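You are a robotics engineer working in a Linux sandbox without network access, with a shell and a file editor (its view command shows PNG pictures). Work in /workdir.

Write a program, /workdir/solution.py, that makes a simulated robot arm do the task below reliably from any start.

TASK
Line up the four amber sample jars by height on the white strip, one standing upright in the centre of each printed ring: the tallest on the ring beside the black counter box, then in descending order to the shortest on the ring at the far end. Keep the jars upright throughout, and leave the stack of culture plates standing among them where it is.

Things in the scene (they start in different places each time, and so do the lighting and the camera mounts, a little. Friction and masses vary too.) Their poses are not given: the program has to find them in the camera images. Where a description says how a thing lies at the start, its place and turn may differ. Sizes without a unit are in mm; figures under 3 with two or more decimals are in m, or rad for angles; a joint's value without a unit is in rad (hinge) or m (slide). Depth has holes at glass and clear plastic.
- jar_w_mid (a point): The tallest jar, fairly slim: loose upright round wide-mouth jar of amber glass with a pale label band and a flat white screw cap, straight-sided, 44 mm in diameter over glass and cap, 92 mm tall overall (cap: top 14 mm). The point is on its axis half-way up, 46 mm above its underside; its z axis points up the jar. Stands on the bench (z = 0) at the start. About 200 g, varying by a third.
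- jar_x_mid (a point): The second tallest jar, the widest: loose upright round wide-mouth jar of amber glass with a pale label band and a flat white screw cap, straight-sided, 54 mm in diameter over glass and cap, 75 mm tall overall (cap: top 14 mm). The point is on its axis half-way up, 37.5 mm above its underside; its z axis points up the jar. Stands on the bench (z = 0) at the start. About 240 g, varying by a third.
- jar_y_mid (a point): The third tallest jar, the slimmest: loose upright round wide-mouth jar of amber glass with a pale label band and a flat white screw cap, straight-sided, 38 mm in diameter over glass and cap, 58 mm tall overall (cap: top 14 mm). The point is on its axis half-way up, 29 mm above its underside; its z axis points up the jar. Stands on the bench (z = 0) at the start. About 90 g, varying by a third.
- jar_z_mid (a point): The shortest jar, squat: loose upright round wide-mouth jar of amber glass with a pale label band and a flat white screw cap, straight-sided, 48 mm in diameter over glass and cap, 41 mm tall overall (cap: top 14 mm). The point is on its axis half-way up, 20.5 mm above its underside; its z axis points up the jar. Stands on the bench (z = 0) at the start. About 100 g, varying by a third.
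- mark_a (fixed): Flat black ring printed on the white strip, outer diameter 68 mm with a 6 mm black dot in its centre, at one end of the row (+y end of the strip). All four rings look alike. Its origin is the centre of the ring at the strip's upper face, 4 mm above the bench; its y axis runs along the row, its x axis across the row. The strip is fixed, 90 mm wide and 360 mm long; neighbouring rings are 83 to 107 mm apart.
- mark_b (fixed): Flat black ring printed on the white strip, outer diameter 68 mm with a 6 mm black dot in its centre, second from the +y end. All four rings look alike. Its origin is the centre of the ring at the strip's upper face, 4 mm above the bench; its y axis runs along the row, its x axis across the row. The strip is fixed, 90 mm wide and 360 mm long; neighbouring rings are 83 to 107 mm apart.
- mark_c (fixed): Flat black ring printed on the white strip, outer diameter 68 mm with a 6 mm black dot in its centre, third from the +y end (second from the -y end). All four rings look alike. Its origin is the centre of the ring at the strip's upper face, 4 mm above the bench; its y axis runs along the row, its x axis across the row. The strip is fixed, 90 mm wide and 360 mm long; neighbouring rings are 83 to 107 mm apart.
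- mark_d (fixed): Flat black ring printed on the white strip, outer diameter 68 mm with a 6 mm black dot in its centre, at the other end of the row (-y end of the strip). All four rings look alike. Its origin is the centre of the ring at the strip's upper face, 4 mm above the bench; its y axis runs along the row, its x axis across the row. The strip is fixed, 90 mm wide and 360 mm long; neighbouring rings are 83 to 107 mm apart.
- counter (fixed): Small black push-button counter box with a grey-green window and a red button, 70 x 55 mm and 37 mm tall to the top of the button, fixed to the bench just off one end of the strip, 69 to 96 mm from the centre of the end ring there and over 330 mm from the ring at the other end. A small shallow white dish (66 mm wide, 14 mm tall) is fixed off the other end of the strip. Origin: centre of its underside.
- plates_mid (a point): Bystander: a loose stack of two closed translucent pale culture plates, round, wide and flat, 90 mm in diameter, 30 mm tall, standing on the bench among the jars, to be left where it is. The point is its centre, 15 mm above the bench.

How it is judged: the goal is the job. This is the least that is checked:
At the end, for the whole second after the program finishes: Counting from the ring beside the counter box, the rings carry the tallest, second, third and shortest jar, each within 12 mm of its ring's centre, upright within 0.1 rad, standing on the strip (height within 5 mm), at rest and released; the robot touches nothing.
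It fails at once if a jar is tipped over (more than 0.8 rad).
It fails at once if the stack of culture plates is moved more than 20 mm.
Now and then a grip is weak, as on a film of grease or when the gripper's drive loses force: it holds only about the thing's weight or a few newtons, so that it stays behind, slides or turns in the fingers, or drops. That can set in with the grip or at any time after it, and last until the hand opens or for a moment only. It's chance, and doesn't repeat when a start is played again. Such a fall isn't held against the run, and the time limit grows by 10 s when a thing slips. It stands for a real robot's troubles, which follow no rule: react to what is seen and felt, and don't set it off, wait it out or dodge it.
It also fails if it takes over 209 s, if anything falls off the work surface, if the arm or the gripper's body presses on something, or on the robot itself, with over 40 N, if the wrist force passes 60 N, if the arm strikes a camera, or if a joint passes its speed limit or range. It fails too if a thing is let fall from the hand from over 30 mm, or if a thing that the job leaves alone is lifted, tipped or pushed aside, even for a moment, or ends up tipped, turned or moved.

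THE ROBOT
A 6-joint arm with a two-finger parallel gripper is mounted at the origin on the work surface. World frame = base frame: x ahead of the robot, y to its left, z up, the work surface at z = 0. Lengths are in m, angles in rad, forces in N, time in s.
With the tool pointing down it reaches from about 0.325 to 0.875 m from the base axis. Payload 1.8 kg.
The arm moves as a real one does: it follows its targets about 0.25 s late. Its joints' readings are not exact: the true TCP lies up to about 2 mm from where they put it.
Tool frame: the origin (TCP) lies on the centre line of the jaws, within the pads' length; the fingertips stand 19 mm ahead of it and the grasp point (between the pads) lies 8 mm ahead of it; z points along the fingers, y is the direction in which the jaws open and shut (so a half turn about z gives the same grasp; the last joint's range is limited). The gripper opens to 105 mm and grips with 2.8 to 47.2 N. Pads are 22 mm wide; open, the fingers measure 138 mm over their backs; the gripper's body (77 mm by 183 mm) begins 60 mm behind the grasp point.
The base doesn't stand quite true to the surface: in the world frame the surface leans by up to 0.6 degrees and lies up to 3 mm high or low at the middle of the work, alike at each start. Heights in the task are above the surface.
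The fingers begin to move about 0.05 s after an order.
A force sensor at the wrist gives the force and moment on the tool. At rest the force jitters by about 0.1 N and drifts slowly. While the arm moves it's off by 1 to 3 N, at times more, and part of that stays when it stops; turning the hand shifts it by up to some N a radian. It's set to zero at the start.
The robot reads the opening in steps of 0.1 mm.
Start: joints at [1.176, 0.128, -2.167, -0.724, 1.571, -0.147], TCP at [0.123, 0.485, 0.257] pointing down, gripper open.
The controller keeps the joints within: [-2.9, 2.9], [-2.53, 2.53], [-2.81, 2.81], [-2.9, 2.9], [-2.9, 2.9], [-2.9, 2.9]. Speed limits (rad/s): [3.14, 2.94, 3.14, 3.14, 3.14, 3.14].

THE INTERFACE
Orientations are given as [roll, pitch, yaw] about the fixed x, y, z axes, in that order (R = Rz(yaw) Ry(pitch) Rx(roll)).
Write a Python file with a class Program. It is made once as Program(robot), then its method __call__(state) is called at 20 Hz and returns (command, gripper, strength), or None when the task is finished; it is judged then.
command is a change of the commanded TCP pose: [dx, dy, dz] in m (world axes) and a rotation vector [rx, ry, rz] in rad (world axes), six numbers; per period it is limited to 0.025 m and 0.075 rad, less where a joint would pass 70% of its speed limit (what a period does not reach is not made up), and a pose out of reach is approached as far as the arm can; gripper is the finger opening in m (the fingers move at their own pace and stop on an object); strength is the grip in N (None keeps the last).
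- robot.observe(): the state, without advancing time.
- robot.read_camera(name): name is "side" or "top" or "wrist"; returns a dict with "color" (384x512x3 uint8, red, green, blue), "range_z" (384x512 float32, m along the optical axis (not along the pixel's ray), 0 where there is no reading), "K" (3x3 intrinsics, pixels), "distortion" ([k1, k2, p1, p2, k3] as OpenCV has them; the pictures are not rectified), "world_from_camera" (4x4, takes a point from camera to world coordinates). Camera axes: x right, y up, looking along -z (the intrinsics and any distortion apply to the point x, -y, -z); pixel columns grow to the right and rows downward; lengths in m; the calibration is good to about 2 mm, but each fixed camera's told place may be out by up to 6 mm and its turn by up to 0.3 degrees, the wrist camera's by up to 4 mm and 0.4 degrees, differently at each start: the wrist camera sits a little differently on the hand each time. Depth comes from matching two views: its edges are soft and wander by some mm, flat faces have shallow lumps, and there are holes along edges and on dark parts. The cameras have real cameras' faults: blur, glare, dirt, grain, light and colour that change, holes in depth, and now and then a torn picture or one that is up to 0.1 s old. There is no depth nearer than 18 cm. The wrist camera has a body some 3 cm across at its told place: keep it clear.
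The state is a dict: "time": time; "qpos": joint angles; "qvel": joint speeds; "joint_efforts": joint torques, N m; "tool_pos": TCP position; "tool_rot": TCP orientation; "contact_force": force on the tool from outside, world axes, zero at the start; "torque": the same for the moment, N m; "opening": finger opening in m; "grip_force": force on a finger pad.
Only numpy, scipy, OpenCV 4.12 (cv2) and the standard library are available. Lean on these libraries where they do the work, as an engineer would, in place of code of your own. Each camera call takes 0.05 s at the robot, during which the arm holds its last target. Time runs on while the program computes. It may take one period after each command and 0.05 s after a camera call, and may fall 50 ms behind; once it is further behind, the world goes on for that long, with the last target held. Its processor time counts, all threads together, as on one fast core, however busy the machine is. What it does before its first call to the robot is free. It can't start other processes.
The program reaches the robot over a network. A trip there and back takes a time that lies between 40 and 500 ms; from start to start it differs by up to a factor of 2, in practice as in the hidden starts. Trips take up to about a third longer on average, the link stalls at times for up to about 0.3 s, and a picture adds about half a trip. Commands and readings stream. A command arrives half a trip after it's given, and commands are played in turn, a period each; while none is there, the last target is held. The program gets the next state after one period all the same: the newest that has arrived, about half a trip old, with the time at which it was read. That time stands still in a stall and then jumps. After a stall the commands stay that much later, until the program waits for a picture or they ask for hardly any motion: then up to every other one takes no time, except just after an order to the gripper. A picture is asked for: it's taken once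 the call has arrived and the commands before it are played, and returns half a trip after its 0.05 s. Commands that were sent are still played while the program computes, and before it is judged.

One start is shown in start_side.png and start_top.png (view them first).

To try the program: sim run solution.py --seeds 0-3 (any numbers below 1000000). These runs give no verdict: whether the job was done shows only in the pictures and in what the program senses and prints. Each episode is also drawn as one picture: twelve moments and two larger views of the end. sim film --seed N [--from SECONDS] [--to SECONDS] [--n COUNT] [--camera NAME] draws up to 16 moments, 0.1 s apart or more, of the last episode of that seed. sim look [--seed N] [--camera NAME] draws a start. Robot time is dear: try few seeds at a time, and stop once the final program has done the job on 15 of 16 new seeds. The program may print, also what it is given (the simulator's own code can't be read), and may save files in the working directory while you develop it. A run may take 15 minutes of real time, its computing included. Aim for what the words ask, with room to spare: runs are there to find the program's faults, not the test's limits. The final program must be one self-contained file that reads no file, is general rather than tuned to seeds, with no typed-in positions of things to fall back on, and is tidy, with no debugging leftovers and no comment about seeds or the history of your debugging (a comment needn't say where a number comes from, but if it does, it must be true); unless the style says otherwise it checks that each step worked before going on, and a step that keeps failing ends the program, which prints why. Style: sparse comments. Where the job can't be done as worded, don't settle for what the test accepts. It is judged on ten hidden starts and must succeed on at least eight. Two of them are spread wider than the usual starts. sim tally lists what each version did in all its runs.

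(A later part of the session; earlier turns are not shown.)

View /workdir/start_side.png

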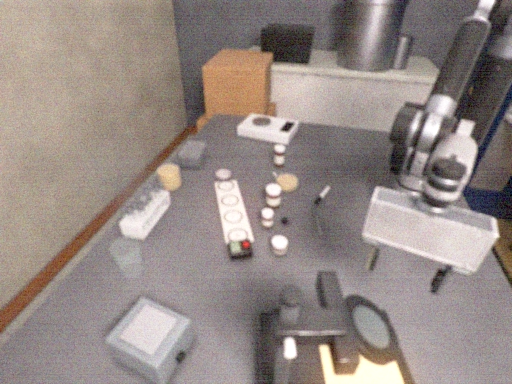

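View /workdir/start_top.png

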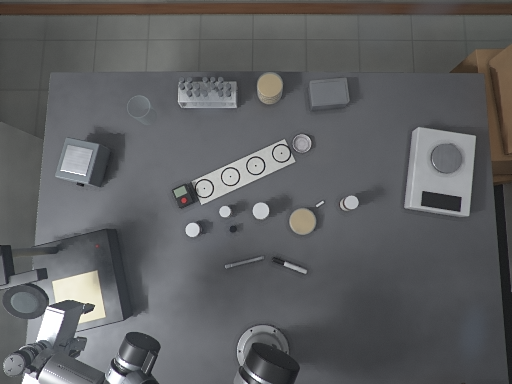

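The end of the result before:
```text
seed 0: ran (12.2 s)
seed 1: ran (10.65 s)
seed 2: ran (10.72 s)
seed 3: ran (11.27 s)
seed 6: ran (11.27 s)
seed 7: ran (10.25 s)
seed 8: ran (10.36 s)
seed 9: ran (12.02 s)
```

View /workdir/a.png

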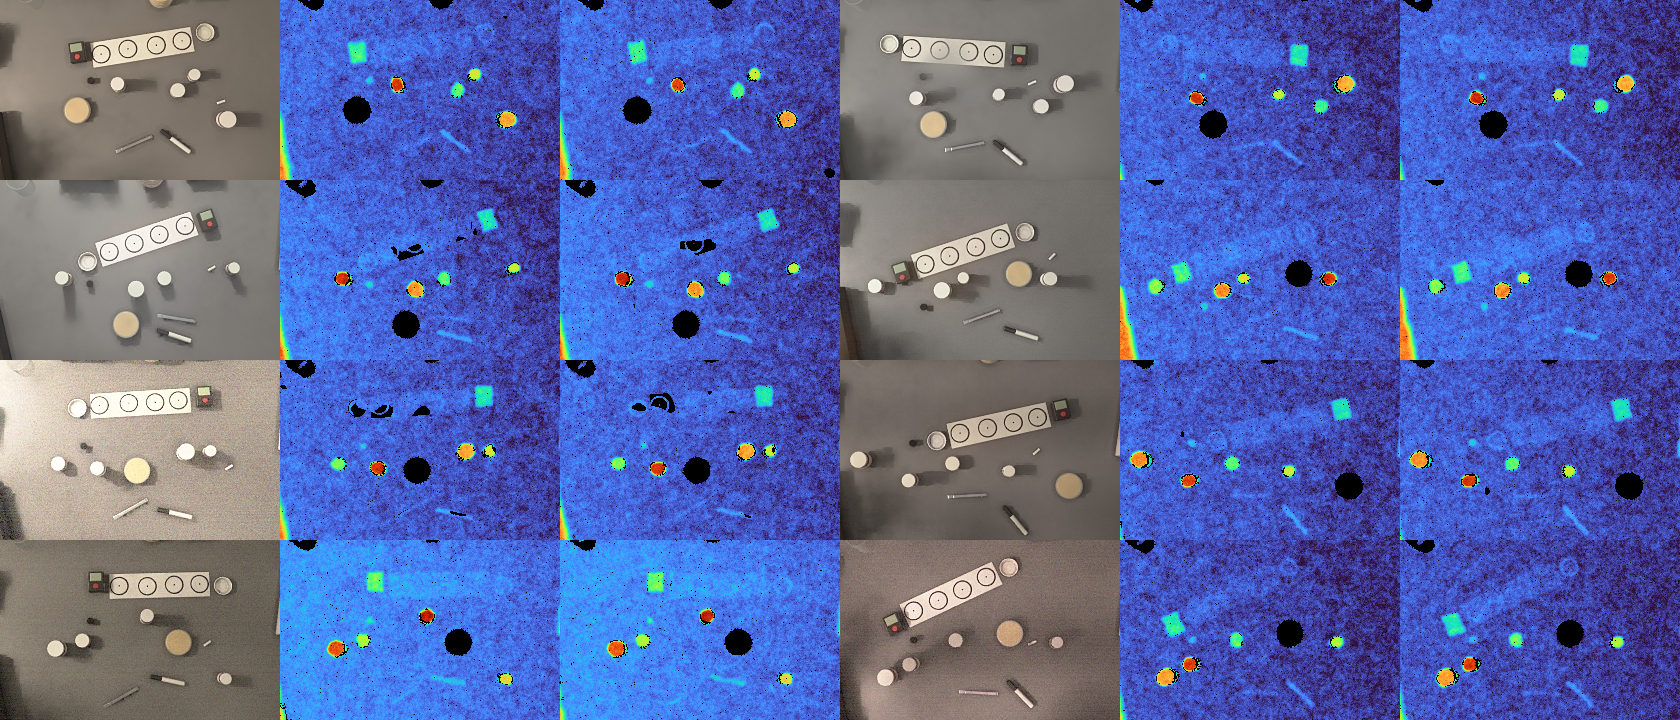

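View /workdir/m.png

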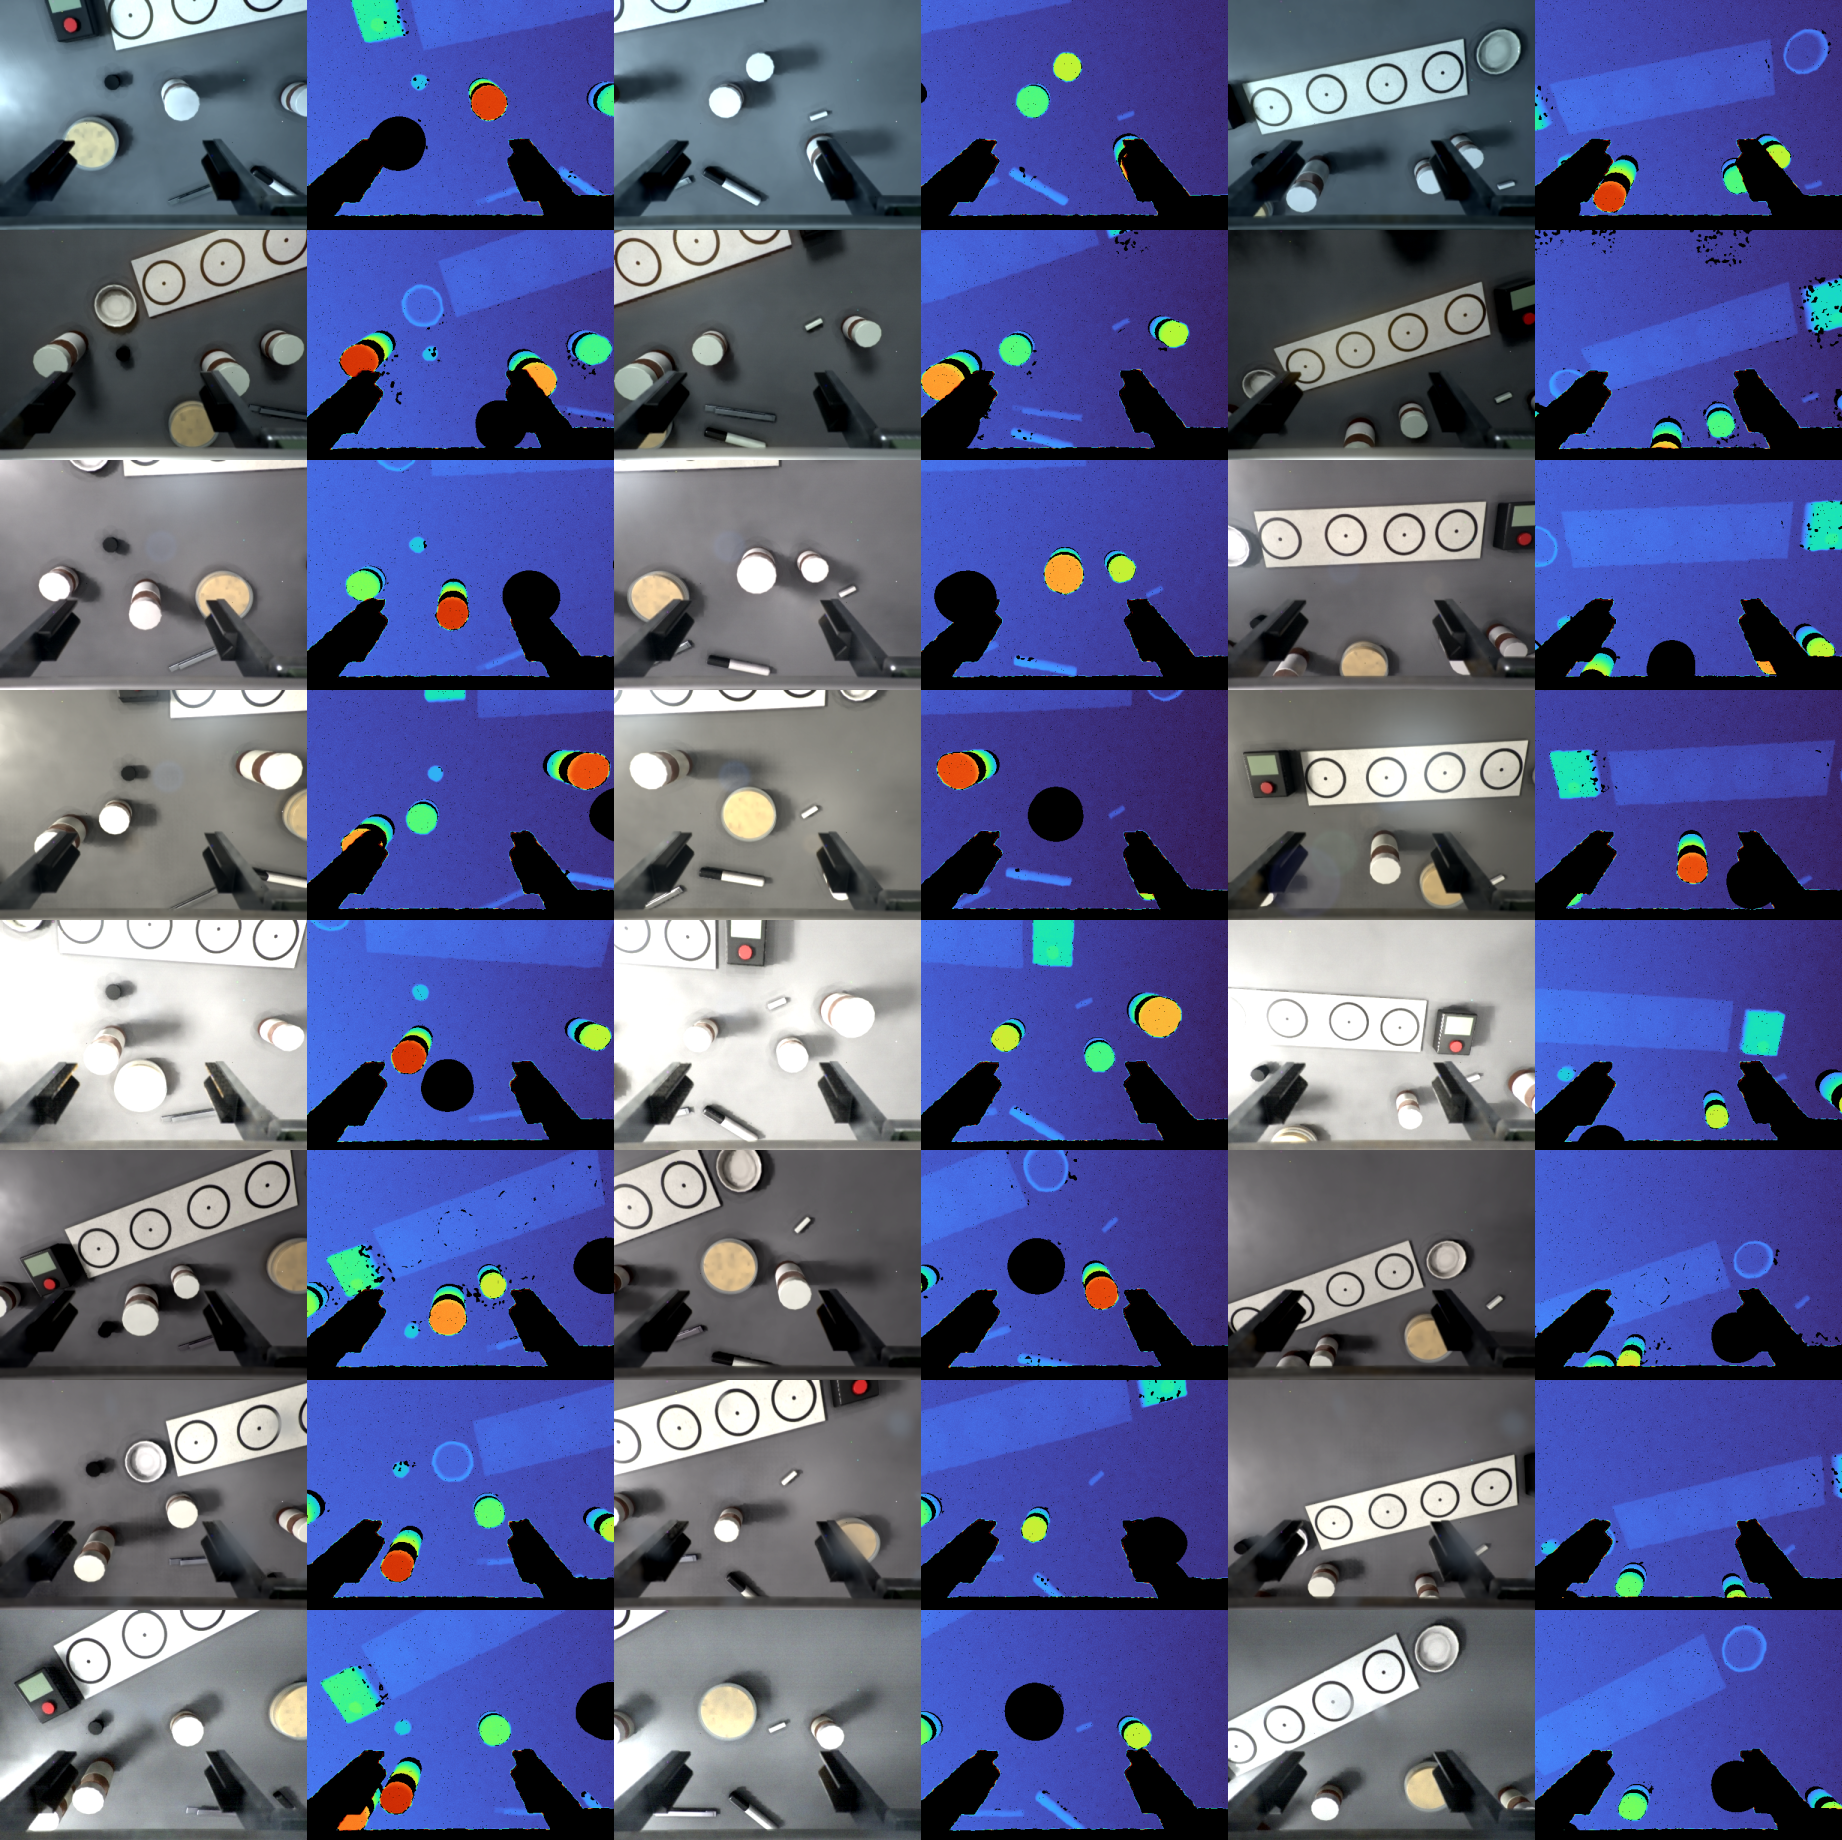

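```bash
cd /workdir; cat > solution.py <<'E'
"""Line up four jars by height on the rings of the strip, the tallest beside the counter box.

The top camera gives the rough layout and the wrist camera the exact places. Each jar is held
by its top, carried low around the other things, set down by touch and then checked by sight.
"""
from dataclasses import dataclass
from itertools import combinations

import cv2
import numpy as np
from scipy import ndimage, sparse
from scipy.sparse.csgraph import dijkstra
from scipy.spatial.transform import Rotation

JAR_SIZES = (("tallest", 0.092, 0.022), ("second", 0.075, 0.027),
             ("third", 0.058, 0.019), ("shortest", 0.041, 0.024))  # name, height, radius
STRIP_HEIGHT = 0.004
RING_OUTER, RING_INNER, RING_DOT = 0.034, 0.030, 0.003
RING_PITCH = (0.083, 0.107)
COUNTER_BEYOND_RING = 0.082
PLATES_HEIGHT = 0.030

PERIOD = 0.05
REACH = (0.325, 0.875)
TIP_AHEAD = 0.019
OPEN = 0.105
GRIP_FORCE = 16.0
MAX_TWIST = 2.0  # hand yaw relative to the bearing from the base

LOOK_HEIGHT = 0.19
OVERLAP = 0.024  # fingertips below the top of the cap
JAW_GAP = 0.009  # each side of the jar, before closing and after release
LOW_CARRY = STRIP_HEIGHT + OVERLAP + 0.003
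TRAVEL_SPEED, CARRY_SPEED = 0.25, 0.09
TOUCH_FORCE, BUMP_FORCE = 3.5, 9.0
TOLERANCE = 0.005
TRIES = 5


class Failure(Exception):
    """The job cannot go on."""


class Mishap(Exception):
    """A step went wrong and can be tried again."""


@dataclass
class Jar:
    name: str
    height: float
    radius: float
    xy: np.ndarray = None
    cap_z: float = None  # world z of the top of the cap
    base: float = 0.0  # height of its underside above the bench


def turn(yaw):
    c, s = np.cos(yaw), np.sin(yaw)
    return np.array([[c, -s], [s, c]])


def pointing_down(yaw):
    return Rotation.from_euler("xyz", [np.pi, 0.0, yaw])


def bearing(xy):
    return np.arctan2(xy[1], xy[0])


def distance(a, b):
    return np.linalg.norm(np.subtract(a, b), axis=-1)


def radii(extent, cell):
    """Distance of each cell of a square kernel from its centre."""
    n = int(np.ceil(extent / cell))
    return np.hypot(*np.mgrid[-n:n + 1, -n:n + 1]) * cell


class Grid:
    """Square cells on the bench; rows run along x and columns along y."""

    def __init__(self, centre, half_size, cell):
        half = np.round(np.broadcast_to(half_size, 2) / cell).astype(int)
        self.cell = cell
        self.corner = np.asarray(centre) - half * cell
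        self.shape = tuple(2 * half + 1)

    def xy(self, index):
        return self.corner + np.asarray(index) * self.cell

    def index(self, xy):
        return np.round((xy - self.corner) / self.cell).astype(int)

    def centres(self):
        return self.xy(np.moveaxis(np.indices(self.shape), 0, -1))

    def peaks(self, score, least, apart):
        """Local maxima as (score, xy), best first."""
        top = ndimage.maximum_filter(score, int(2 * apart / self.cell) | 1)
        cells = np.argwhere((score == top) & (score > least))
        found = []
        for cell in sorted(cells, key=lambda c: -score[tuple(c)]):
            if all(distance(self.xy(cell), xy) > apart for _, xy in found):
                found.append((float(score[tuple(cell)]), self.xy(cell)))
        return found


BENCH = Grid((0.5, 0.0), (0.5, 0.7), 0.004)


class View:
    """One colour and depth picture, with heights measured from the bench that it shows."""

    def __init__(self, frame, shift=(0.0, 0.0)):
        self.K, self.distortion = frame["K"], np.asarray(frame["distortion"], float)
        self.axes = frame["world_from_camera"][:3, :3] * [1, -1, -1]
        self.eye = frame["world_from_camera"][:3, 3] + [*shift, 0.0]
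        self.grey = cv2.cvtColor(frame["color"], cv2.COLOR_RGB2GRAY).astype(np.float32)
        self.depth = frame["range_z"]
        self.valid = self.depth > 0
        pixels = np.indices(self.depth.shape, np.float32)[::-1].reshape(2, -1).T
        rays = cv2.undistortPoints(pixels[:, None].copy(), self.K, self.distortion)
        rays = cv2.convertPointsToHomogeneous(rays).reshape(*self.depth.shape, 3)
        self.points = (rays * self.depth[..., None]) @ self.axes.T + self.eye
        self.plane = self.fit_bench()
        self.height = (self.points[..., 2] - self.bench_z(self.points[..., :2])).astype(np.float32)
        self.height[~self.valid] = np.nan

    def fit_bench(self):
        points = self.points[::3, ::3][self.valid[::3, ::3]]
        points = points[(abs(points[:, 2]) < 0.03) & (np.hypot(*points.T[:2]) < REACH[1])]
        if len(points) < 1000:
            raise Mishap("the picture shows too little of the bench")
        terms, z = np.c_[points[:, :2], np.ones(len(points))], points[:, 2]
        near = np.ones(len(z), bool)
        for _ in range(8):
            plane = np.linalg.lstsq(terms[near], z[near], rcond=None)[0]
            error = z - terms @ plane
            near = abs(error - np.median(error)) < 3.0 * np.median(abs(error[near]))
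        return plane

    def bench_z(self, xy):
        return xy @ self.plane[:2] + self.plane[2]

    def flatten(self, image, grid, height):
        """The image as it falls on a level surface this high above the bench."""
        a, b, _ = self.plane
        origin = np.r_[grid.corner, self.bench_z(grid.corner) + height]
        span = np.c_[grid.cell * np.array([[0, 1], [1, 0], [b, a]]), origin - self.eye]
        maps = cv2.initUndistortRectifyMap(self.K, self.distortion, None, np.linalg.inv(self.axes.T @ span),
                                           grid.shape[::-1], cv2.CV_32FC1)
        return cv2.remap(image.astype(np.float32), *maps, cv2.INTER_LINEAR)

    def ring_peaks(self, grid, least):
        r = radii(RING_OUTER + 0.005, grid.cell)
        ink = ((r < RING_OUTER) & (r > RING_INNER)) | (r < RING_DOT)
        pattern = cv2.GaussianBlur((~ink).astype(np.float32), (0, 0), 1.0)
        image = self.flatten(self.grey, grid, STRIP_HEIGHT)
        inside = (r < RING_OUTER + 0.005).astype(np.float32)
        inside /= inside.sum()
        pattern -= (pattern * inside).sum()
        mean, square, match = (cv2.filter2D(source, -1, kernel) for source, kernel in
                               ((image, inside), (image * image, inside), (image, pattern * inside)))
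        variance = np.maximum(square - mean * mean, 9.0)
        return grid.peaks(match / np.sqrt(variance * (pattern ** 2 * inside).sum()), least, 0.03)

    def disc_peaks(self, mask, grid, height, radius, least):
        """Places where the mask fills a disc at this height, and not the band around it."""
        r = radii(radius + 0.011, grid.cell)
        disc, band = r < radius - 0.002, (r > radius + 0.003) & (r < radius + 0.011)
        kernel = (disc / disc.sum() - band / band.sum()).astype(np.float32)
        return grid.peaks(cv2.filter2D(self.flatten(mask, grid, height), -1, kernel), least, 0.03)

    def find_ring(self, near, within):
        peaks = self.ring_peaks(Grid(near, within + 0.042, 0.0007), 0.7)
        return next((xy for _, xy in peaks if distance(xy, near) < within), None)

    def find_cap(self, jar, around):
        """Centre and height of the jar's cap, if nearly all of it shows in the depth."""
        level = jar.height + STRIP_HEIGHT / 2
        mask = abs(self.height - level) < 0.0065
        peaks = self.disc_peaks(mask, Grid(around, 0.25, 0.002), level, jar.radius, 0.7)
        if not peaks:
            return None
        xy = peaks[0][1]
        spread = distance(self.points[..., :2], xy)
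        level = float(np.median(self.height[mask & (spread < 0.8 * jar.radius)]))
        grid = Grid(xy, jar.radius + 0.008, 0.0005)
        top = self.flatten(mask & (abs(self.height - level) < 0.003), grid, level) > 0.5
        outlines, _ = cv2.findContours(top.astype(np.uint8), cv2.RETR_EXTERNAL, cv2.CHAIN_APPROX_SIMPLE)
        shape = cv2.moments(cv2.convexHull(max(outlines, key=cv2.contourArea)))
        if not 0.8 < shape["m00"] * grid.cell ** 2 / (np.pi * jar.radius ** 2) < 1.3:
            return None
        return grid.xy(np.array([shape["m01"], shape["m10"]]) / shape["m00"]), level

    def cap_candidates(self):
        """Rough places of white discs at the jars' heights, likeliest first."""
        white = self.grey > cv2.medianBlur(self.grey.astype(np.uint8), 61) + 12
        found = []
        for _, height, radius in JAR_SIZES:
            mask = white * np.where(self.valid, abs(self.height - height) < 0.011, 0.6)
            found += self.disc_peaks(mask, BENCH, height, radius, 0.3)
        places = []
        for _, xy in sorted(found, key=lambda peak: -peak[0]):
            if REACH[0] - 0.03 < np.hypot(*xy) < REACH[1] and all(distance(xy, p) > 0.035 for p in places):
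                places.append(xy)
        return places

    def find_row(self):
        """The four rings, starting from the end with the counter box."""
        best, row = 0.0, None
        for four in combinations(self.ring_peaks(Grid((0.5, 0.0), (0.4, 0.55), 0.002), 0.3)[:12], 4):
            xy = np.array(sorted((p for _, p in four), key=lambda p: p[1]))
            steps = np.diff(xy, axis=0)
            pitch = np.hypot(*steps.T)
            straight = np.ptp(steps / pitch[:, None], axis=0).max() < 0.12
            spaced = RING_PITCH[0] - 0.007 < pitch.min() and pitch.max() < RING_PITCH[1] + 0.007
            score = sum(s for s, _ in four)
            if straight and spaced and score > best:
                best, row = score, xy
        if row is None:
            raise Mishap("no row of four rings is seen")
        beyond = (row[3] - row[0]) / distance(row[3], row[0]) * COUNTER_BEYOND_RING
        first, last = self.counter_likeness(row[0] - beyond), self.counter_likeness(row[3] + beyond)
        if abs(first - last) < 0.4:
            raise Mishap("cannot tell at which end the counter box is")
        return row if first > last else row[::-1]

    def counter_likeness(self, xy):
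        """Large for the dark, tall box and small for the white, shallow dish."""
        grid = Grid(xy, 0.018, 0.002)
        height = self.flatten(np.nan_to_num(self.height, nan=0.018), grid, 0.018)
        return np.median(height) / 0.03 - np.median(self.flatten(self.grey, grid, 0.018)) / 200

    def surface_heights(self):
        """Greatest height in each bench cell, NaN where nothing trustworthy is seen."""
        square = np.ones((3, 3), np.uint8)
        holes = cv2.morphologyEx((~self.valid).astype(np.uint8), cv2.MORPH_OPEN, square, iterations=4)
        step = cv2.dilate(self.depth, square) - cv2.erode(np.where(self.valid, self.depth, np.float32(9)), square)
        sound = self.valid & (step < 0.012) & (cv2.dilate(holes, square, iterations=4) == 0)
        cells = BENCH.index(self.points[sound][:, :2])
        inside = ((cells >= 0) & (cells < BENCH.shape)).all(axis=1)
        height = cv2.medianBlur(np.nan_to_num(self.height), 3)[sound]
        heights = np.full(BENCH.shape, np.nan, np.float32)
        np.fmax.at(heights, tuple(cells[inside].T), height[inside])
        return heights


def merge_frames(frames):
    """Per-pixel median of pictures from a fixed camera; depth holes are left out of it."""
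    depth = np.ma.median(np.ma.masked_equal([f["range_z"] for f in frames], 0), axis=0)
    colour = np.median([f["color"] for f in frames], axis=0)
    return {**frames[0], "range_z": depth.filled(0).astype(np.float32), "color": colour.astype(np.uint8)}


class Obstacles:
    """Height map of the bench, with the clearance checks and the routes that rest on it."""

    def __init__(self, top):
        self.centres = BENCH.centres()
        heights = np.nan_to_num(top.surface_heights())
        heights[heights < 0.013] = 0.0
        # The clear plates give no depth, so every sizeable hole counts as a thing of their height.
        holes = top.flatten(~top.valid, BENCH, PLATES_HEIGHT / 2) > 0.5
        holes = ndimage.binary_dilation(ndimage.binary_opening(holes, iterations=3), np.ones((3, 3)), 2)
        self.heights = np.maximum(heights, holes * np.float32(PLATES_HEIGHT))

    def update(self, view):
        heights = view.surface_heights()
        heights[heights < 0.007] = 0.0
        self.heights = np.where(np.isnan(heights), self.heights, heights)

    def erase(self, jar):
        self.heights[distance(self.centres, jar.xy) < jar.radius + 0.010] = 0.0

    def around(self, jar, jars):
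        """The map without this jar and with the others where they now stand."""
        for each in jars:
            self.erase(each)
        heights = self.heights.copy()
        for other in jars:
            if other is not jar:
                heights[distance(self.centres, other.xy) < other.radius + 0.002] = other.base + other.height
        return heights

    @staticmethod
    def hand_parts(jaw):
        """Boxes in the hand's frame: centre, half size, underside above the fingertips."""
        finger = jaw / 2 + 0.0085
        return [((0.0, finger), (0.013, 0.0085), 0.0), ((0.0, -finger), (0.013, 0.0085), 0.0),
                ((0.0, 0.0), (0.039, 0.092), 0.071), ((0.07, 0.0), (0.035, 0.03), 0.12)]

    @staticmethod
    def box_distance(offsets, yaw, centre, half):
        return np.linalg.norm(np.maximum(abs(offsets @ turn(yaw) - centre) - half, 0.0), axis=-1)

    def clearances(self, heights, jar, xy, base, yaws):
        """Sideways room, for each yaw, of the opened hand around the jar standing at xy."""
        near = (distance(self.centres, xy) < 0.14) & (heights > 0)
        offsets, tops = self.centres[near] - xy, heights[near]
        tips = base + jar.height - OVERLAP
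        room = np.full(len(yaws), 0.03)
        for centre, half, underside in self.hand_parts(2 * (jar.radius + JAW_GAP)):
            high = offsets[tops > tips + underside - 0.008]
            room = np.minimum(room, [self.box_distance(high, yaw, centre, half).min(initial=1.0) for yaw in yaws])
        return room

    def choose_yaw(self, jar, jars, goal, current):
        """One yaw for both picking and placing: roomy first, then near the current one."""
        heights = self.around(jar, jars)
        yaws = current + np.radians(np.arange(-300, 301, 5))
        yaws = yaws[(abs(yaws - bearing(jar.xy)) < MAX_TWIST) & (abs(yaws - bearing(goal)) < MAX_TWIST)]
        pick = self.clearances(heights, jar, jar.xy, jar.base, yaws)
        place = self.clearances(heights, jar, goal, STRIP_HEIGHT, yaws)
        room = np.minimum(pick, place)
        best = np.argmax(np.minimum(room, 0.02) + 0.1 * (pick + place) - 0.003 * abs(yaws - current))
        return yaws[best], room[best]

    def lift_needed(self, heights, jar, yaw, margin):
        """For each cell, how high the jar's underside must be to be carried there."""
        n = int(0.13 / BENCH.cell)
        offsets = np.moveaxis(np.mgrid[-n:n + 1, -n:n + 1], 0, -1) * BENCH.cell
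        # A jar that slides in the fingers can hang lower by their whole overlap.
        parts = [(distance(offsets, 0.0) < jar.radius + margin, -OVERLAP - 0.003)]
        for centre, half, underside in self.hand_parts(2 * jar.radius):
            parts.append((self.box_distance(offsets, yaw, centre, half) < margin,
                          jar.height - OVERLAP + underside - 0.012))
        millimetres = np.clip(np.ceil(heights * 1000), 0, 255).astype(np.uint8)
        return np.max([cv2.dilate(millimetres, outline.astype(np.uint8)) / 1000 - underside
                       for outline, underside in parts], axis=0)

    def route(self, jar, jars, goal, yaw):
        """Carrying height and waypoints of the lowest way to the goal without a long detour."""
        lift = self.lift_needed(self.around(jar, jars), jar, yaw, 0.009)
        reach = distance(self.centres, 0.0)
        allowed = (reach > min(REACH[0] + 0.01, np.hypot(*jar.xy) - 0.006)) & (reach < REACH[1] - 0.01)
        allowed &= distance(self.centres, jar.xy) + distance(self.centres, goal) < distance(jar.xy, goal) + 0.25
        start, end = tuple(BENCH.index(jar.xy)), tuple(BENCH.index(goal))
        for level in np.arange(LOW_CARRY, 0.15, 0.004):
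            labels, _ = ndimage.label(allowed & (lift <= level))
            if labels[start] and labels[start] == labels[end]:
                return level, [*BENCH.xy(self.shortest_way(labels == labels[start], start, end))[1:-1], goal]
        raise Failure(f"there is no free way for the {jar.name} jar")

    @staticmethod
    def shortest_way(free, start, end):
        """Corners of a short way through the free cells that keeps off their edge where it can."""
        room = np.minimum(ndimage.distance_transform_edt(free), 5.0)
        cells = np.argwhere(np.pad(free[1:-1, 1:-1], 1))
        number = np.full(free.shape, -1)
        number[tuple(cells.T)] = np.arange(len(cells))
        toll = 1.0 + 0.5 * (5.0 - room[tuple(cells.T)]) ** 2
        links = []
        for step in ((0, 1), (1, 0), (1, 1), (1, -1)):
            other = number[tuple((cells + step).T)]
            own = np.flatnonzero(other >= 0)
            links.append((np.hypot(*step) * (toll[own] + toll[other[own]]), own, other[own]))
        cost, first, second = map(np.concatenate, zip(*links))
        graph = sparse.csr_matrix((cost, (first, second)), shape=(len(cells),) * 2)
        _, towards = dijkstra(graph, directed=False, indices=number[end], return_predecessors=True)
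        way = [number[start]]
        while way[-1] != number[end]:
            way.append(towards[way[-1]])
        way = cells[way]

        def can_cut(i, j):
            line = np.round(np.linspace(way[i], way[j], j - i + 1)).astype(int)
            return (room[tuple(line.T)] >= np.maximum(room[tuple(way[i:j + 1].T)] - 1.5, 1.0)).all()

        corners = [0]
        while corners[-1] < len(way) - 1:
            corners.append(next(j for j in range(len(way) - 1, 0, -1) if can_cut(corners[-1], j)))
        return way[corners]


class Program:
    """The steps are generators that yield one command per period."""

    def __init__(self, robot):
        self.robot = robot
        self.jars = [Jar(*size) for size in JAR_SIZES]
        self.rings = self.obstacles = None
        self.ring_sightings = [[] for _ in self.jars]
        self.camera_shift = np.zeros(2)  # correction of the wrist camera's place, in the hand's frame
        self.jaw = OPEN
        self.state = self.position = self.rotation = self.yaw = None
        self.steps = self.run()

    def __call__(self, state):
        self.state = state
        try:
            return next(self.steps, None)
        except (Failure, Mishap) as reason:
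            print(f"Stopped: {reason}")
            return None

    def run(self):
        self.adopt_pose()
        top = self.read_layout()
        yield from self.survey_strip(top)
        yield from self.survey_jars(top)
        for _ in range(3):
            for jar, index in zip(self.jars, range(4)):
                yield from self.put_on_ring(jar, index)
            if (yield from self.row_is_right()):
                print("Done; jars off centre by", ", ".join(f"{1000 * self.miss(i):.1f}" for i in range(4)), "mm")
                return
        raise Failure("the jars do not stay on their rings")

    # Motion

    def adopt_pose(self):
        """With the arm at rest, take its measured pose as the commanded one."""
        self.position = np.array(self.state["tool_pos"])
        self.rotation = Rotation.from_euler("xyz", self.state["tool_rot"])
        self.yaw = self.state["tool_rot"][2]

    def command(self, position, yaw):
        rotation = pointing_down(yaw)
        change = np.r_[position - self.position, (rotation * self.rotation.inv()).as_rotvec()]
        self.position, self.rotation, self.yaw = position, rotation, yaw
        return change, self.jaw, GRIP_FORCE

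    def hold(self, seconds, until=lambda: False):
        for _ in range(round(seconds / PERIOD)):
            if until():
                return True
            yield self.command(self.position, self.yaw)
        return until()

    def move(self, xy, z, speed, yaw=None, check=lambda: None):
        start, shift = self.position, np.r_[xy, z] - self.position
        start_yaw, twist = self.yaw, 0.0 if yaw is None else yaw - self.yaw
        length = np.linalg.norm(shift)
        seconds = max(length / speed, abs(twist) / 0.85, np.sqrt(6 * length / 0.8), PERIOD)
        for u in np.linspace(0, 1, int(np.ceil(seconds / PERIOD)) + 1)[1:]:
            check()
            share = u * u * (3 - 2 * u)
            yield self.command(start + share * shift, start_yaw + share * twist)

    def move_z(self, z, speed, check=lambda: None):
        yield from self.move(self.position[:2], z, speed, check=check)

    def settle(self, check=lambda: None):
        def arrived():
            check()
            lag = (Rotation.from_euler("xyz", self.state["tool_rot"]) * self.rotation.inv()).magnitude()
            return (distance(self.state["tool_pos"], self.position) < 0.002 and lag < 0.01
                    and abs(self.state["qvel"]).max() < 0.01)

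        return (yield from self.hold(2.5, arrived))

    def set_jaw(self, opening, speed):
        for self.jaw in np.linspace(self.jaw, opening, int(abs(opening - self.jaw) / speed / PERIOD) + 2)[1:]:
            yield self.command(self.position, self.yaw)

    def rest_force(self):
        readings = []
        for _ in range(4):
            yield self.command(self.position, self.yaw)
            readings.append(self.state["contact_force"])
        return np.mean(readings, axis=0)

    # Seeing

    def read_layout(self):
        for tries_left in reversed(range(3)):
            frame = merge_frames([self.robot.read_camera("top") for _ in range(3)])
            try:
                self.rings = View(frame).find_row()
                return frame
            except Mishap:
                if not tries_left:
                    raise

    def photograph(self, xy, yaw):
        """Bring the open hand above xy and take a wrist picture there."""
        xy = xy * np.clip(np.hypot(*xy), REACH[0] + 0.005, REACH[1] - 0.03) / np.hypot(*xy)
        if self.position[2] < LOOK_HEIGHT - 0.02:
            yield from self.move_z(LOOK_HEIGHT, 0.15)
        self.jaw = OPEN
        yield from self.move(xy, LOOK_HEIGHT, TRAVEL_SPEED, yaw)
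        yield from self.settle()
        frame = self.robot.read_camera("wrist")
        self.state = self.robot.observe()
        self.adopt_pose()
        return frame

    def absorb(self, frame, xy, yaw):
        """Update the map, rings and jars from a picture taken above xy; return the jars seen."""
        view = View(frame, turn(yaw) @ self.camera_shift)
        self.obstacles.update(view)
        seen = []
        for jar in self.jars:
            cap = view.find_cap(jar, xy)
            if cap:
                if jar.xy is not None:
                    self.obstacles.erase(jar)
                jar.xy, level = cap
                jar.cap_z, jar.base = view.bench_z(jar.xy) + level, level - jar.height
                seen.append(jar.name)
        for index, sightings in enumerate(self.ring_sightings):
            covered = any(j.xy is not None and distance(j.xy, self.rings[index]) < 0.06 for j in self.jars)
            ring = None if covered else view.find_ring(self.rings[index], 0.012)
            if ring is not None:
                sightings.append((*ring, 1 / (0.06 ** 2 + distance(ring, xy) ** 2), view.bench_z(ring)))
                table = np.array(sightings)
                self.rings[index] = np.average(table[:, :2], axis=0, weights=table[:, 2])
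        return seen

    def strip_z(self, index):
        table = np.array(self.ring_sightings[index])
        return np.average(table[:, 3], weights=table[:, 2]) + STRIP_HEIGHT

    def look(self, xy, yaw):
        frame = yield from self.photograph(xy, yaw)
        try:
            return self.absorb(frame, self.position[:2], self.yaw)
        except Mishap:
            return []

    def across_row(self):
        """Yaw at which the row runs across the wrist picture."""
        along = self.rings[3] - self.rings[0]
        return bearing(along * np.sign(along[1])) - np.pi / 2

    def survey_strip(self, top):
        """Measure the rings, and the wrist camera's offset from pictures taken half a turn apart."""
        middle, across = self.rings.mean(axis=0), self.across_row()
        yield from self.move((self.position[:2] + middle) / 2, self.position[2], TRAVEL_SPEED)
        shots, terms, places = [], [], []
        for twist in (np.pi / 2, 0.0, -np.pi / 2, np.pi / 4, -np.pi / 4):
            frame = yield from self.photograph(middle, across + twist)
            shots.append((frame, self.position[:2], self.yaw))
            view = View(frame)
            for index in (1, 2):
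                ring = view.find_ring(self.rings[index], 0.03)
                if ring is not None:
                    terms.append(np.c_[-turn(self.yaw), np.kron(np.eye(2)[index - 1], np.eye(2))])
                    places.append(ring)
            if len(places) >= 5:
                break
        else:
            raise Failure("the wrist camera does not find the rings")
        fit = np.linalg.lstsq(np.vstack(terms), np.concatenate(places), rcond=None)[0]
        self.camera_shift = fit[:2]
        self.top_shift = (fit[2:].reshape(2, 2) - self.rings[1:3]).mean(axis=0)
        self.rings = self.rings + self.top_shift
        self.obstacles = Obstacles(View(top, self.top_shift))
        for shot in shots:
            self.absorb(*shot)
        for index, sightings in enumerate(self.ring_sightings):
            if not sightings:
                yield from self.look(self.rings[index], across)
            if not sightings:
                raise Failure(f"the wrist camera does not find ring {index + 1}")

    def survey_jars(self, top):
        candidates = View(top, self.top_shift).cap_candidates()[:8]
        while any(jar.xy is None for jar in self.jars):
            known = [jar.xy for jar in self.jars if jar.xy is not None]
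            candidates = [xy for xy in candidates if all(distance(xy, k) > 0.035 for k in known)]
            if not candidates:
                raise Failure("not found: the " + ", ".join(j.name for j in self.jars if j.xy is None) + " jar")
            nearest = np.argmin(distance(candidates[:4 - len(known)], self.position[:2]))
            xy = candidates.pop(nearest)
            yield from self.look(xy, np.clip(self.yaw, bearing(xy) - 1.6, bearing(xy) + 1.6))

    def locate(self, jar, yaw):
        """Measure the jar from straight above, searching around where it was last known."""
        origin = jar.xy
        for offset in ((0, 0), (0, 0), (-0.06, 0.07), (-0.06, -0.07), (0.08, 0.0)):
            seen = yield from self.look(origin + turn(yaw) @ offset, yaw)
            if jar.name in seen and distance(jar.xy, self.position[:2]) > 0.035:
                seen = yield from self.look(jar.xy, yaw)
            if jar.name in seen:
                return
        raise Failure(f"the {jar.name} jar is not to be seen standing upright")

    def miss(self, index):
        return distance(self.jars[index].xy, self.rings[index])

    def row_is_right(self):
        across = self.across_row()
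        seen = yield from self.look(self.rings.mean(axis=0) - turn(across) @ (0.04, 0.0), across)
        for index, jar in enumerate(self.jars):
            if jar.name not in seen or self.miss(index) > TOLERANCE:
                yield from self.locate(jar, across)
        return all(self.miss(index) < TOLERANCE + 0.002 for index in range(4))

    # Handling

    def put_on_ring(self, jar, index):
        for _ in range(TRIES):
            if self.miss(index) < TOLERANCE:
                return
            try:
                yield from self.transfer(jar, index)
            except Mishap as reason:
                print(f"The {jar.name} jar: {reason}")
            yield from self.locate(jar, self.yaw)
        if self.miss(index) >= TOLERANCE:
            raise Failure(f"the {jar.name} jar is not on its ring after {TRIES} tries")

    def transfer(self, jar, index):
        yaw, _ = self.obstacles.choose_yaw(jar, self.jars, self.rings[index], self.yaw)
        if distance(jar.xy, self.position[:2]) > 0.02:
            yield from self.locate(jar, yaw)
        goal = self.rings[index].copy()
        yaw, room = self.obstacles.choose_yaw(jar, self.jars, goal, self.yaw)
        if room < 0.002:
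            raise Mishap("there is no room for the fingers")
        level, waypoints = self.obstacles.route(jar, self.jars, goal, yaw)
        reach_down = OVERLAP - TIP_AHEAD
        grip_z = jar.cap_z - reach_down
        yield from self.grasp(jar, yaw, grip_z)
        self.obstacles.erase(jar)
        place_z = self.strip_z(index) + jar.height - reach_down
        yield from self.carry(jar, grip_z - jar.base + level, waypoints, place_z - STRIP_HEIGHT + level)
        yield from self.set_down(jar, place_z)
        yield from self.release(jar)

    def grasp(self, jar, yaw, grip_z):
        self.jaw = 2 * (jar.radius + JAW_GAP)
        yield from self.move(jar.xy, self.position[2], 0.1, yaw)
        yield from self.move_z(grip_z + OVERLAP + 0.012, 0.12)
        yield from self.settle()
        rest = yield from self.rest_force()

        def unobstructed():
            if self.state["contact_force"][2] - rest[2] > BUMP_FORCE:
                raise Mishap("the fingers met something on the way down")

        yield from self.move_z(grip_z, 0.035, unobstructed)
        yield from self.settle(unobstructed)
        yield from self.set_jaw(2 * jar.radius - 0.004, 0.03)
        self.jaw = 0.0
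        yield from self.hold(2.0, lambda: self.holds(jar) and self.state["grip_force"] > 0.7 * GRIP_FORCE)
        if not self.holds(jar):
            yield from self.release(jar)
            raise Mishap("the fingers did not close on it")

    def holds(self, jar):
        return abs(self.state["opening"] - 2 * jar.radius) < 0.004

    def keep_track(self, jar):
        if not self.holds(jar):
            raise Mishap("it slipped out of the fingers")
        jar.xy = np.array(self.state["tool_pos"][:2])

    def carry(self, jar, start_z, waypoints, end_z):
        def check():
            self.keep_track(jar)

        yield from self.move_z(start_z, 0.05, check)
        yield from self.settle(check)
        corners = np.array([self.position[:2], *waypoints])
        covered = np.cumsum(distance(corners[1:], corners[:-1]))
        for xy, share in zip(waypoints, covered / covered[-1]):
            yield from self.move(xy, start_z + share * (end_z - start_z), CARRY_SPEED, check=check)
        yield from self.settle(check)

    def set_down(self, jar, place_z):
        """Lower until the strip is felt, which comes early if the jar has slid in the fingers."""
        def check():
            self.keep_track(jar)

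        def touches():
            return self.state["contact_force"][2] - rest[2] > TOUCH_FORCE

        if self.position[2] > place_z + LOW_CARRY:
            yield from self.move_z(place_z + LOW_CARRY - STRIP_HEIGHT, 0.05, check)
            yield from self.settle(check)
        rest = yield from self.rest_force()
        while self.position[2] > place_z - 0.004 and not touches():
            check()
            speed = 0.012 if self.position[2] > place_z + 0.003 else 0.004
            yield self.command(self.position - [0, 0, speed * PERIOD], self.yaw)
        yield from self.hold(1.0, touches)

    def release(self, jar):
        self.jaw = self.state["opening"]
        opening = max(self.jaw, 2 * jar.radius) + 2 * JAW_GAP
        yield from self.set_jaw(opening, 0.04)
        if not (yield from self.hold(3.0, lambda: self.state["opening"] > opening - 0.004)):
            raise Failure("the gripper does not open")
E
cat > t1.py <<'E'
import glob,pickle,time,cv2,numpy as np
from solution import *
np.set_printoptions(precision=1,suppress=True)
ims=[]
for f in sorted(glob.glob('d/p[12]_*')):
    o,log=pickle.load(open(f,'rb'))
    t=time.process_time()
    top=View(merge_frames([c for c in o if c['name']=='top']))
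    pk=top.ring_peaks(Grid((0.5, 0.0), (0.4, 0.55), 0.002), 0.3)
    row=top.find_row();b=(row[3]-row[0])/distance(row[3],row[0])*.082
    print(f,[round(s,2) for s,_ in pk[:8]],len(pk),top.counter_likeness(row[0]-b),top.counter_likeness(row[3]+b),top.plane*1000)
    print(' cands',np.array(top.cap_candidates()).ravel()*1000)
    ob=Obstacles(top);print(' t',time.process_time()-t)
    jars=[Jar(*s) for s in JAR_SIZES]
    for c in o:
        if c['name']!='wrist':continue
        t=time.process_time()
        v=View(c);ob.update(v);xy=c['st']['tool_pos'][:2]
        s=''
        for j in jars:
            r=v.find_cap(j,xy)
            if r: s+=f' {j.name} {r[0]*1000} {1000*(r[1]-j.height):.1f}';j.xy=r[0]
        for i,r in enumerate(row):
            q=v.find_ring(r,.03)
            if q is not None:s+=f' r{i} {(q-r)*1000}'
        print('   ',v.plane*1000,s,'t%.2f'%(time.process_time()-t))
    ims.append(cv2.applyColorMap(np.clip(ob.heights[50:220,60:290][::-1,::-1]*2500,0,255).astype(np.uint8),cv2.COLORMAP_TURBO))
cv2.imwrite('a.png',cv2.resize(np.vstack([np.hstack(ims[i:i+3]) for i in(0,3,6)]),None,fx=2,fy=2,interpolation=cv2.INTER_NEAREST))
E
python3 t1.py
```

View /workdir/a.png

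```text
d/p1_345690.pkl [0.94, 0.93, 0.92, 0.89, 0.58, 0.56, 0.49, 0.49] 15 0.43009192 -0.8953482 [-1.9  9.9 -1.7]
 cands [ 400. -160.  468.  132.  416.  -72.  424.  236.  848.  176.  468. -660.
  488. -496.  568.  588.  644.  588.  540. -552.  532. -604.  704.  104.
  212.  652.  128.  524.  236.  548.  188.  536.    0.  464.  848.  104.
  652. -524.  848. -180.]
 t 0.18568687800000006
    [-2.7 13.6 -4. ]  tallest [474.5 135.9] 0.2 second [422.2 -67.7] 0.1 third [432.3 238.6] 0.1 t0.12
    [ 0.3 13.3 -3.9]  second [425.2 -74.9] 0.2 shortest [ 408.2 -160.4] 0.1 r2 [7.  0.7] r3 [8.4 0. ] t0.12
    [-1.2 13.8 -4.1]  r0 [4.9 2.1] r1 [5.6 0.7] r2 [6.3 0.7] r3 [6.3 0. ] t0.10
    [-0.4 13.5 -4.2]  second [418.9 -76. ] 0.1 shortest [ 402.1 -162.4] 0.0 r1 [ 2.1 -1.4] r2 [ 2.1 -2.1] t0.11
    [-1.7 13.2 -4. ]  tallest [472.2 140.1] 0.1 r0 [2.8 5.6] r1 [3.5 4.9] r2 [4.2 4.2] t0.10
    [-2.1 13.8 -3.9]  tallest [474.7 134.3] 0.2 t0.11
d/p2_363550.pkl [0.91, 0.9, 0.9, 0.8, 0.58, 0.58, 0.5, 0.46] 14 0.73340046 -0.88484114 [ 3.2  9.  -0.2]
 cands [ 392. -256.  484. -100.  492.  100.  540. -152.  492. -500.  468. -656.
  128.  520.  544. -548.  536. -612.  836.  180.  208.  648.  564.  588.
  236.  548.  100.  700.  656.  568.  620.  252.  648. -520.  188.  536.
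   28.  464.  836.  228.  844.  116.  776.  -20.]
 t 0.1805886259999998
    [-7.  13.1  2. ]  tallest [498.7 104.4] -0.1 t0.10
    [-4.5 13.1  1.9]  third [ 540.1 -150.9] -0.0 shortest [487.7 -97.6] -0.0 t0.11
    [-5.7 13.4  2.3]  tallest [498.9 101.7] -0.1 r0 [-0.7  3.5] r1 [-0.7  3.5] r2 [-0.7  3.5] r3 [0.  3.5] t0.12
d/p2_364479.pkl [0.91, 0.89, 0.86, 0.86, 0.61, 0.54, 0.53, 0.49] 16 0.17918003 -0.89466876 [-3.5 13.6  4.2]
 cands [ 452.  272.  412.   32.  448.  -64.  480. -296.  488. -488.  840.  184.
  464. -652.  120.  524.  204.  656.  636.  592.  232.  552.  180.  540.
  556.  592.  840.  120.  536. -556.  532. -592.  548.   28.  684. -512.
  628. -512.  840. -212.  660. -220.  560. -488.]
 t 0.17605109500000005
    [-4.4 16.   0. ]  tallest [462.  269.7] -0.2 shortest [457.8 -66. ] -0.3 r2 [ 7.7 -1.4] r3 [ 7.  -2.8] t0.11
    [-2.1 15.9  0.9]  second [423.9  28.3] -0.1 third [ 487.3 -304. ] 0.0 shortest [457.7 -69.4] -0.1 r2 [ 7.7 -2.1] t0.12
    [-3.5 16.   0.6]  shortest [459.2 -67.7] -0.4 r0 [ 8.4 -3.5] r1 [ 6.3 -2.1] r2 [ 7.  -2.1] r3 [ 6.3 -3.5] t0.11
d/p2_375739.pkl [0.92, 0.9, 0.89, 0.77, 0.5, 0.49, 0.48, 0.46] 16 0.46044135 -1.0046382 [-0.3  9.1  2. ]
 cands [ 432.  152.  480. -140.  452.  292.  480. -224.  500. -496.  476. -656.
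  852.  176.  540. -604.  692. -216.  548. -544.  132.  524.  576.  592.
  668.  564.  200.  648.  248.  552.  656. -516.  196.  540.  852.  120.
  552. -496.  576. -628.  544. -644.  100.  700.   28.  460.  832. -172.
  636.  120.]
 t 0.18012622700000014
    [ 1.4 13.  -0.4]  tallest [429.2 150.7] -0.5 shortest [449.7 289.2] -0.3 t0.11
    [ 3.7 12.9 -0.4]  second [ 478.4 -146.4] -0.4 third [ 480.3 -229. ] -0.2 t0.11
    [ 2.7 13.2 -1.2]  r0 [-2.8 -2.1] r1 [-2.8 -2.8] r2 [-3.5 -2.1] r3 [-4.9 -2.8] t0.11
d/p2_375755.pkl [0.92, 0.91, 0.9, 0.82, 0.63, 0.54, 0.52, 0.46] 15 0.73527455 -0.74510396 [1.5 9.9 8.6]
 cands [ 528.  -16.  416.  280.  324. -284.  448.  196.  472. -660.  496. -496.
  852.  176.  848.  116.   72.  700.  544. -552.  216.  652.  244.  548.
  840.  244.  132.  516.  664.  568.  668.  160.  192.  532.  540. -600.
  644. -520.   56.  440.  572.  588.  556. -500.  816.  -20.]
 t 0.18538998500000003
    [-2.7 11.  -2.2]  tallest [524.8 -15.9] 0.2 shortest [442.8 200.6] -0.1 t0.11
    [-0.2 10.9 -2.9]  tallest [525.8 -19.1] 0.2 t0.11
    [-1.3 11.2 -2.8]  tallest [526.4 -17.5] 0.1 r0 [-4.9  1.4] r1 [-4.2  0. ] r2 [-4.2 -0.7] r3 [-3.5  0. ] t0.12
d/p2_382843.pkl [0.9, 0.89, 0.88, 0.83, 0.6, 0.58, 0.51, 0.48] 15 0.6196861 -0.94588435 [-1.6 10.8  1. ]
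 cands [ 500. -272.  432. -196.  456.  208.  468.  -56.  496. -496.  468. -656.
  136.  524.  620. -128.  536. -612.  568.  592.  848.  180.  296.  700.
  240.  552.  544. -544.  212.  656.  848.  116.  296.  644.   56.  452.
  192.  540.  304.  552.  584. -548.  852. -180.  808.  -16.  620. -500.]
 t 0.18388799899999952
    [-4.1 19.9  0.1]  tallest [453.1 206.8] -0.2 third [467.7 -56.7] -0.2 t0.11
    [-1.7 19.9  2.1]  second [ 501.1 -274.8] -0.1 third [467.3 -60.9] -0.1 shortest [ 428.9 -200.9] -0.1 t0.12
    [-3.  20.1  1.1]  third [469.  -58.2] -0.2 r0 [-5.6 -0.7] r1 [-5.6 -0.7] r2 [-5.6  0.7] t0.11
d/p2_389834.pkl [0.89, 0.89, 0.89, 0.88, 0.58, 0.53, 0.5, 0.49] 15 0.52806187 -0.75883806 [-1.6  5.9  3.8]
 cands [ 400.  384.  440. -196.  392.  152.  436.   84.  288.  700.  492. -500.
  472. -664.  852.  172.  468.  308.  536. -612.  660.  568.  544. -556.
  212.  648.  128.  516.  236.  544.  348.  636.  840.  216.  644. -524.
  188.  532.   88.  700.  844.  112.   32.  440.  592.  600.  848. -184.
  684. -524.  576. -504.  844.   12.]
 t 0.17913000700000037
    [-4.6 17.3  1.3]  second [396.8 158.3] -0.1 third [439.8  90.9] -0.1 r0 [0.7 7. ] r1 [1.4 7. ] r2 [2.1 5.6] r3 [2.1 7. ] t0.11
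    [-1.9 17.4  2.4]  tallest [ 442.9 -197. ] -0.2 r3 [2.8 6.3] t0.10
    [-3.6 17.5  2. ]  r2 [2.1 4.9] r3 [2.1 6.3] t0.11
d/p2_395790.pkl [0.93, 0.92, 0.92, 0.9, 0.6, 0.56, 0.52, 0.5] 16 0.7622585 -0.80216473 [-1.4  7.8  1.2]
 cands [ 432.   88.  436.  388.  372.  220.  412. -100.  464. -664.  488. -504.
  848.  168.  644. -280.  540. -552.  532. -616.  648. -528.  180.  644.
  836.  224.  604. -520.  120.  520.  660.  568.   72.  700.  564.  588.
  836.  124.  232.  544.  184.  532.  700. -524.  576. -644.  832. -176.
  800.  -16.]
 t 0.18308706799999985
    [-3.8 10.8  1.4]  tallest [377.  228.4] -0.4 shortest [436.   94.4] -0.4 r2 [1.4 7. ] r3 [2.1 7. ] t0.11
    [ 6.1 14.3 -1.5]  third [416.7 -99.2] -0.8 r1 [2.1 7. ] r2 [2.8 4.9] t0.11
    [-2.7 10.8  1.1]  shortest [438.8  92.6] -0.4 r0 [3.5 9.1] r1 [2.1 8.4] r2 [2.1 7. ] r3 [2.8 7. ] t0.11
d/p2_403111.pkl [0.94, 0.93, 0.9, 0.83, 0.59, 0.56, 0.5, 0.46] 19 0.18079919 -0.8646937 [-0.5  7.3 -1.2]
 cands [ 328.  308.  372.  228.  456.   84.  448. -252.  472. -664.  492. -500.
  848.  180.  216.  484.  660.  568.  208.  652.  232.  548.  100.  700.
  836.  228.  560.  592.  124.  520.  536. -616.  840.  116.  180.  536.
  520.  304.  640. -524.   32.  456.  544. -556.  536. -672.]
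 t 0.18695065400000033
    [-4.8 16.4  2.1]  tallest [376.4 229.4] -0.1 shortest [457.8  86.7] -0.2 r0 [2.8 2.1] r1 [2.8 1.4] t0.11
    [-2.6 16.4  3.1]  third [ 454.6 -254. ] -0.1 t0.11
    [-3.7 16.7  2.8]  shortest [458.5  85.2] -0.2 r1 [2.8 0.7] r2 [2.1 2.1] r3 [2.8 1.4] t0.11
```

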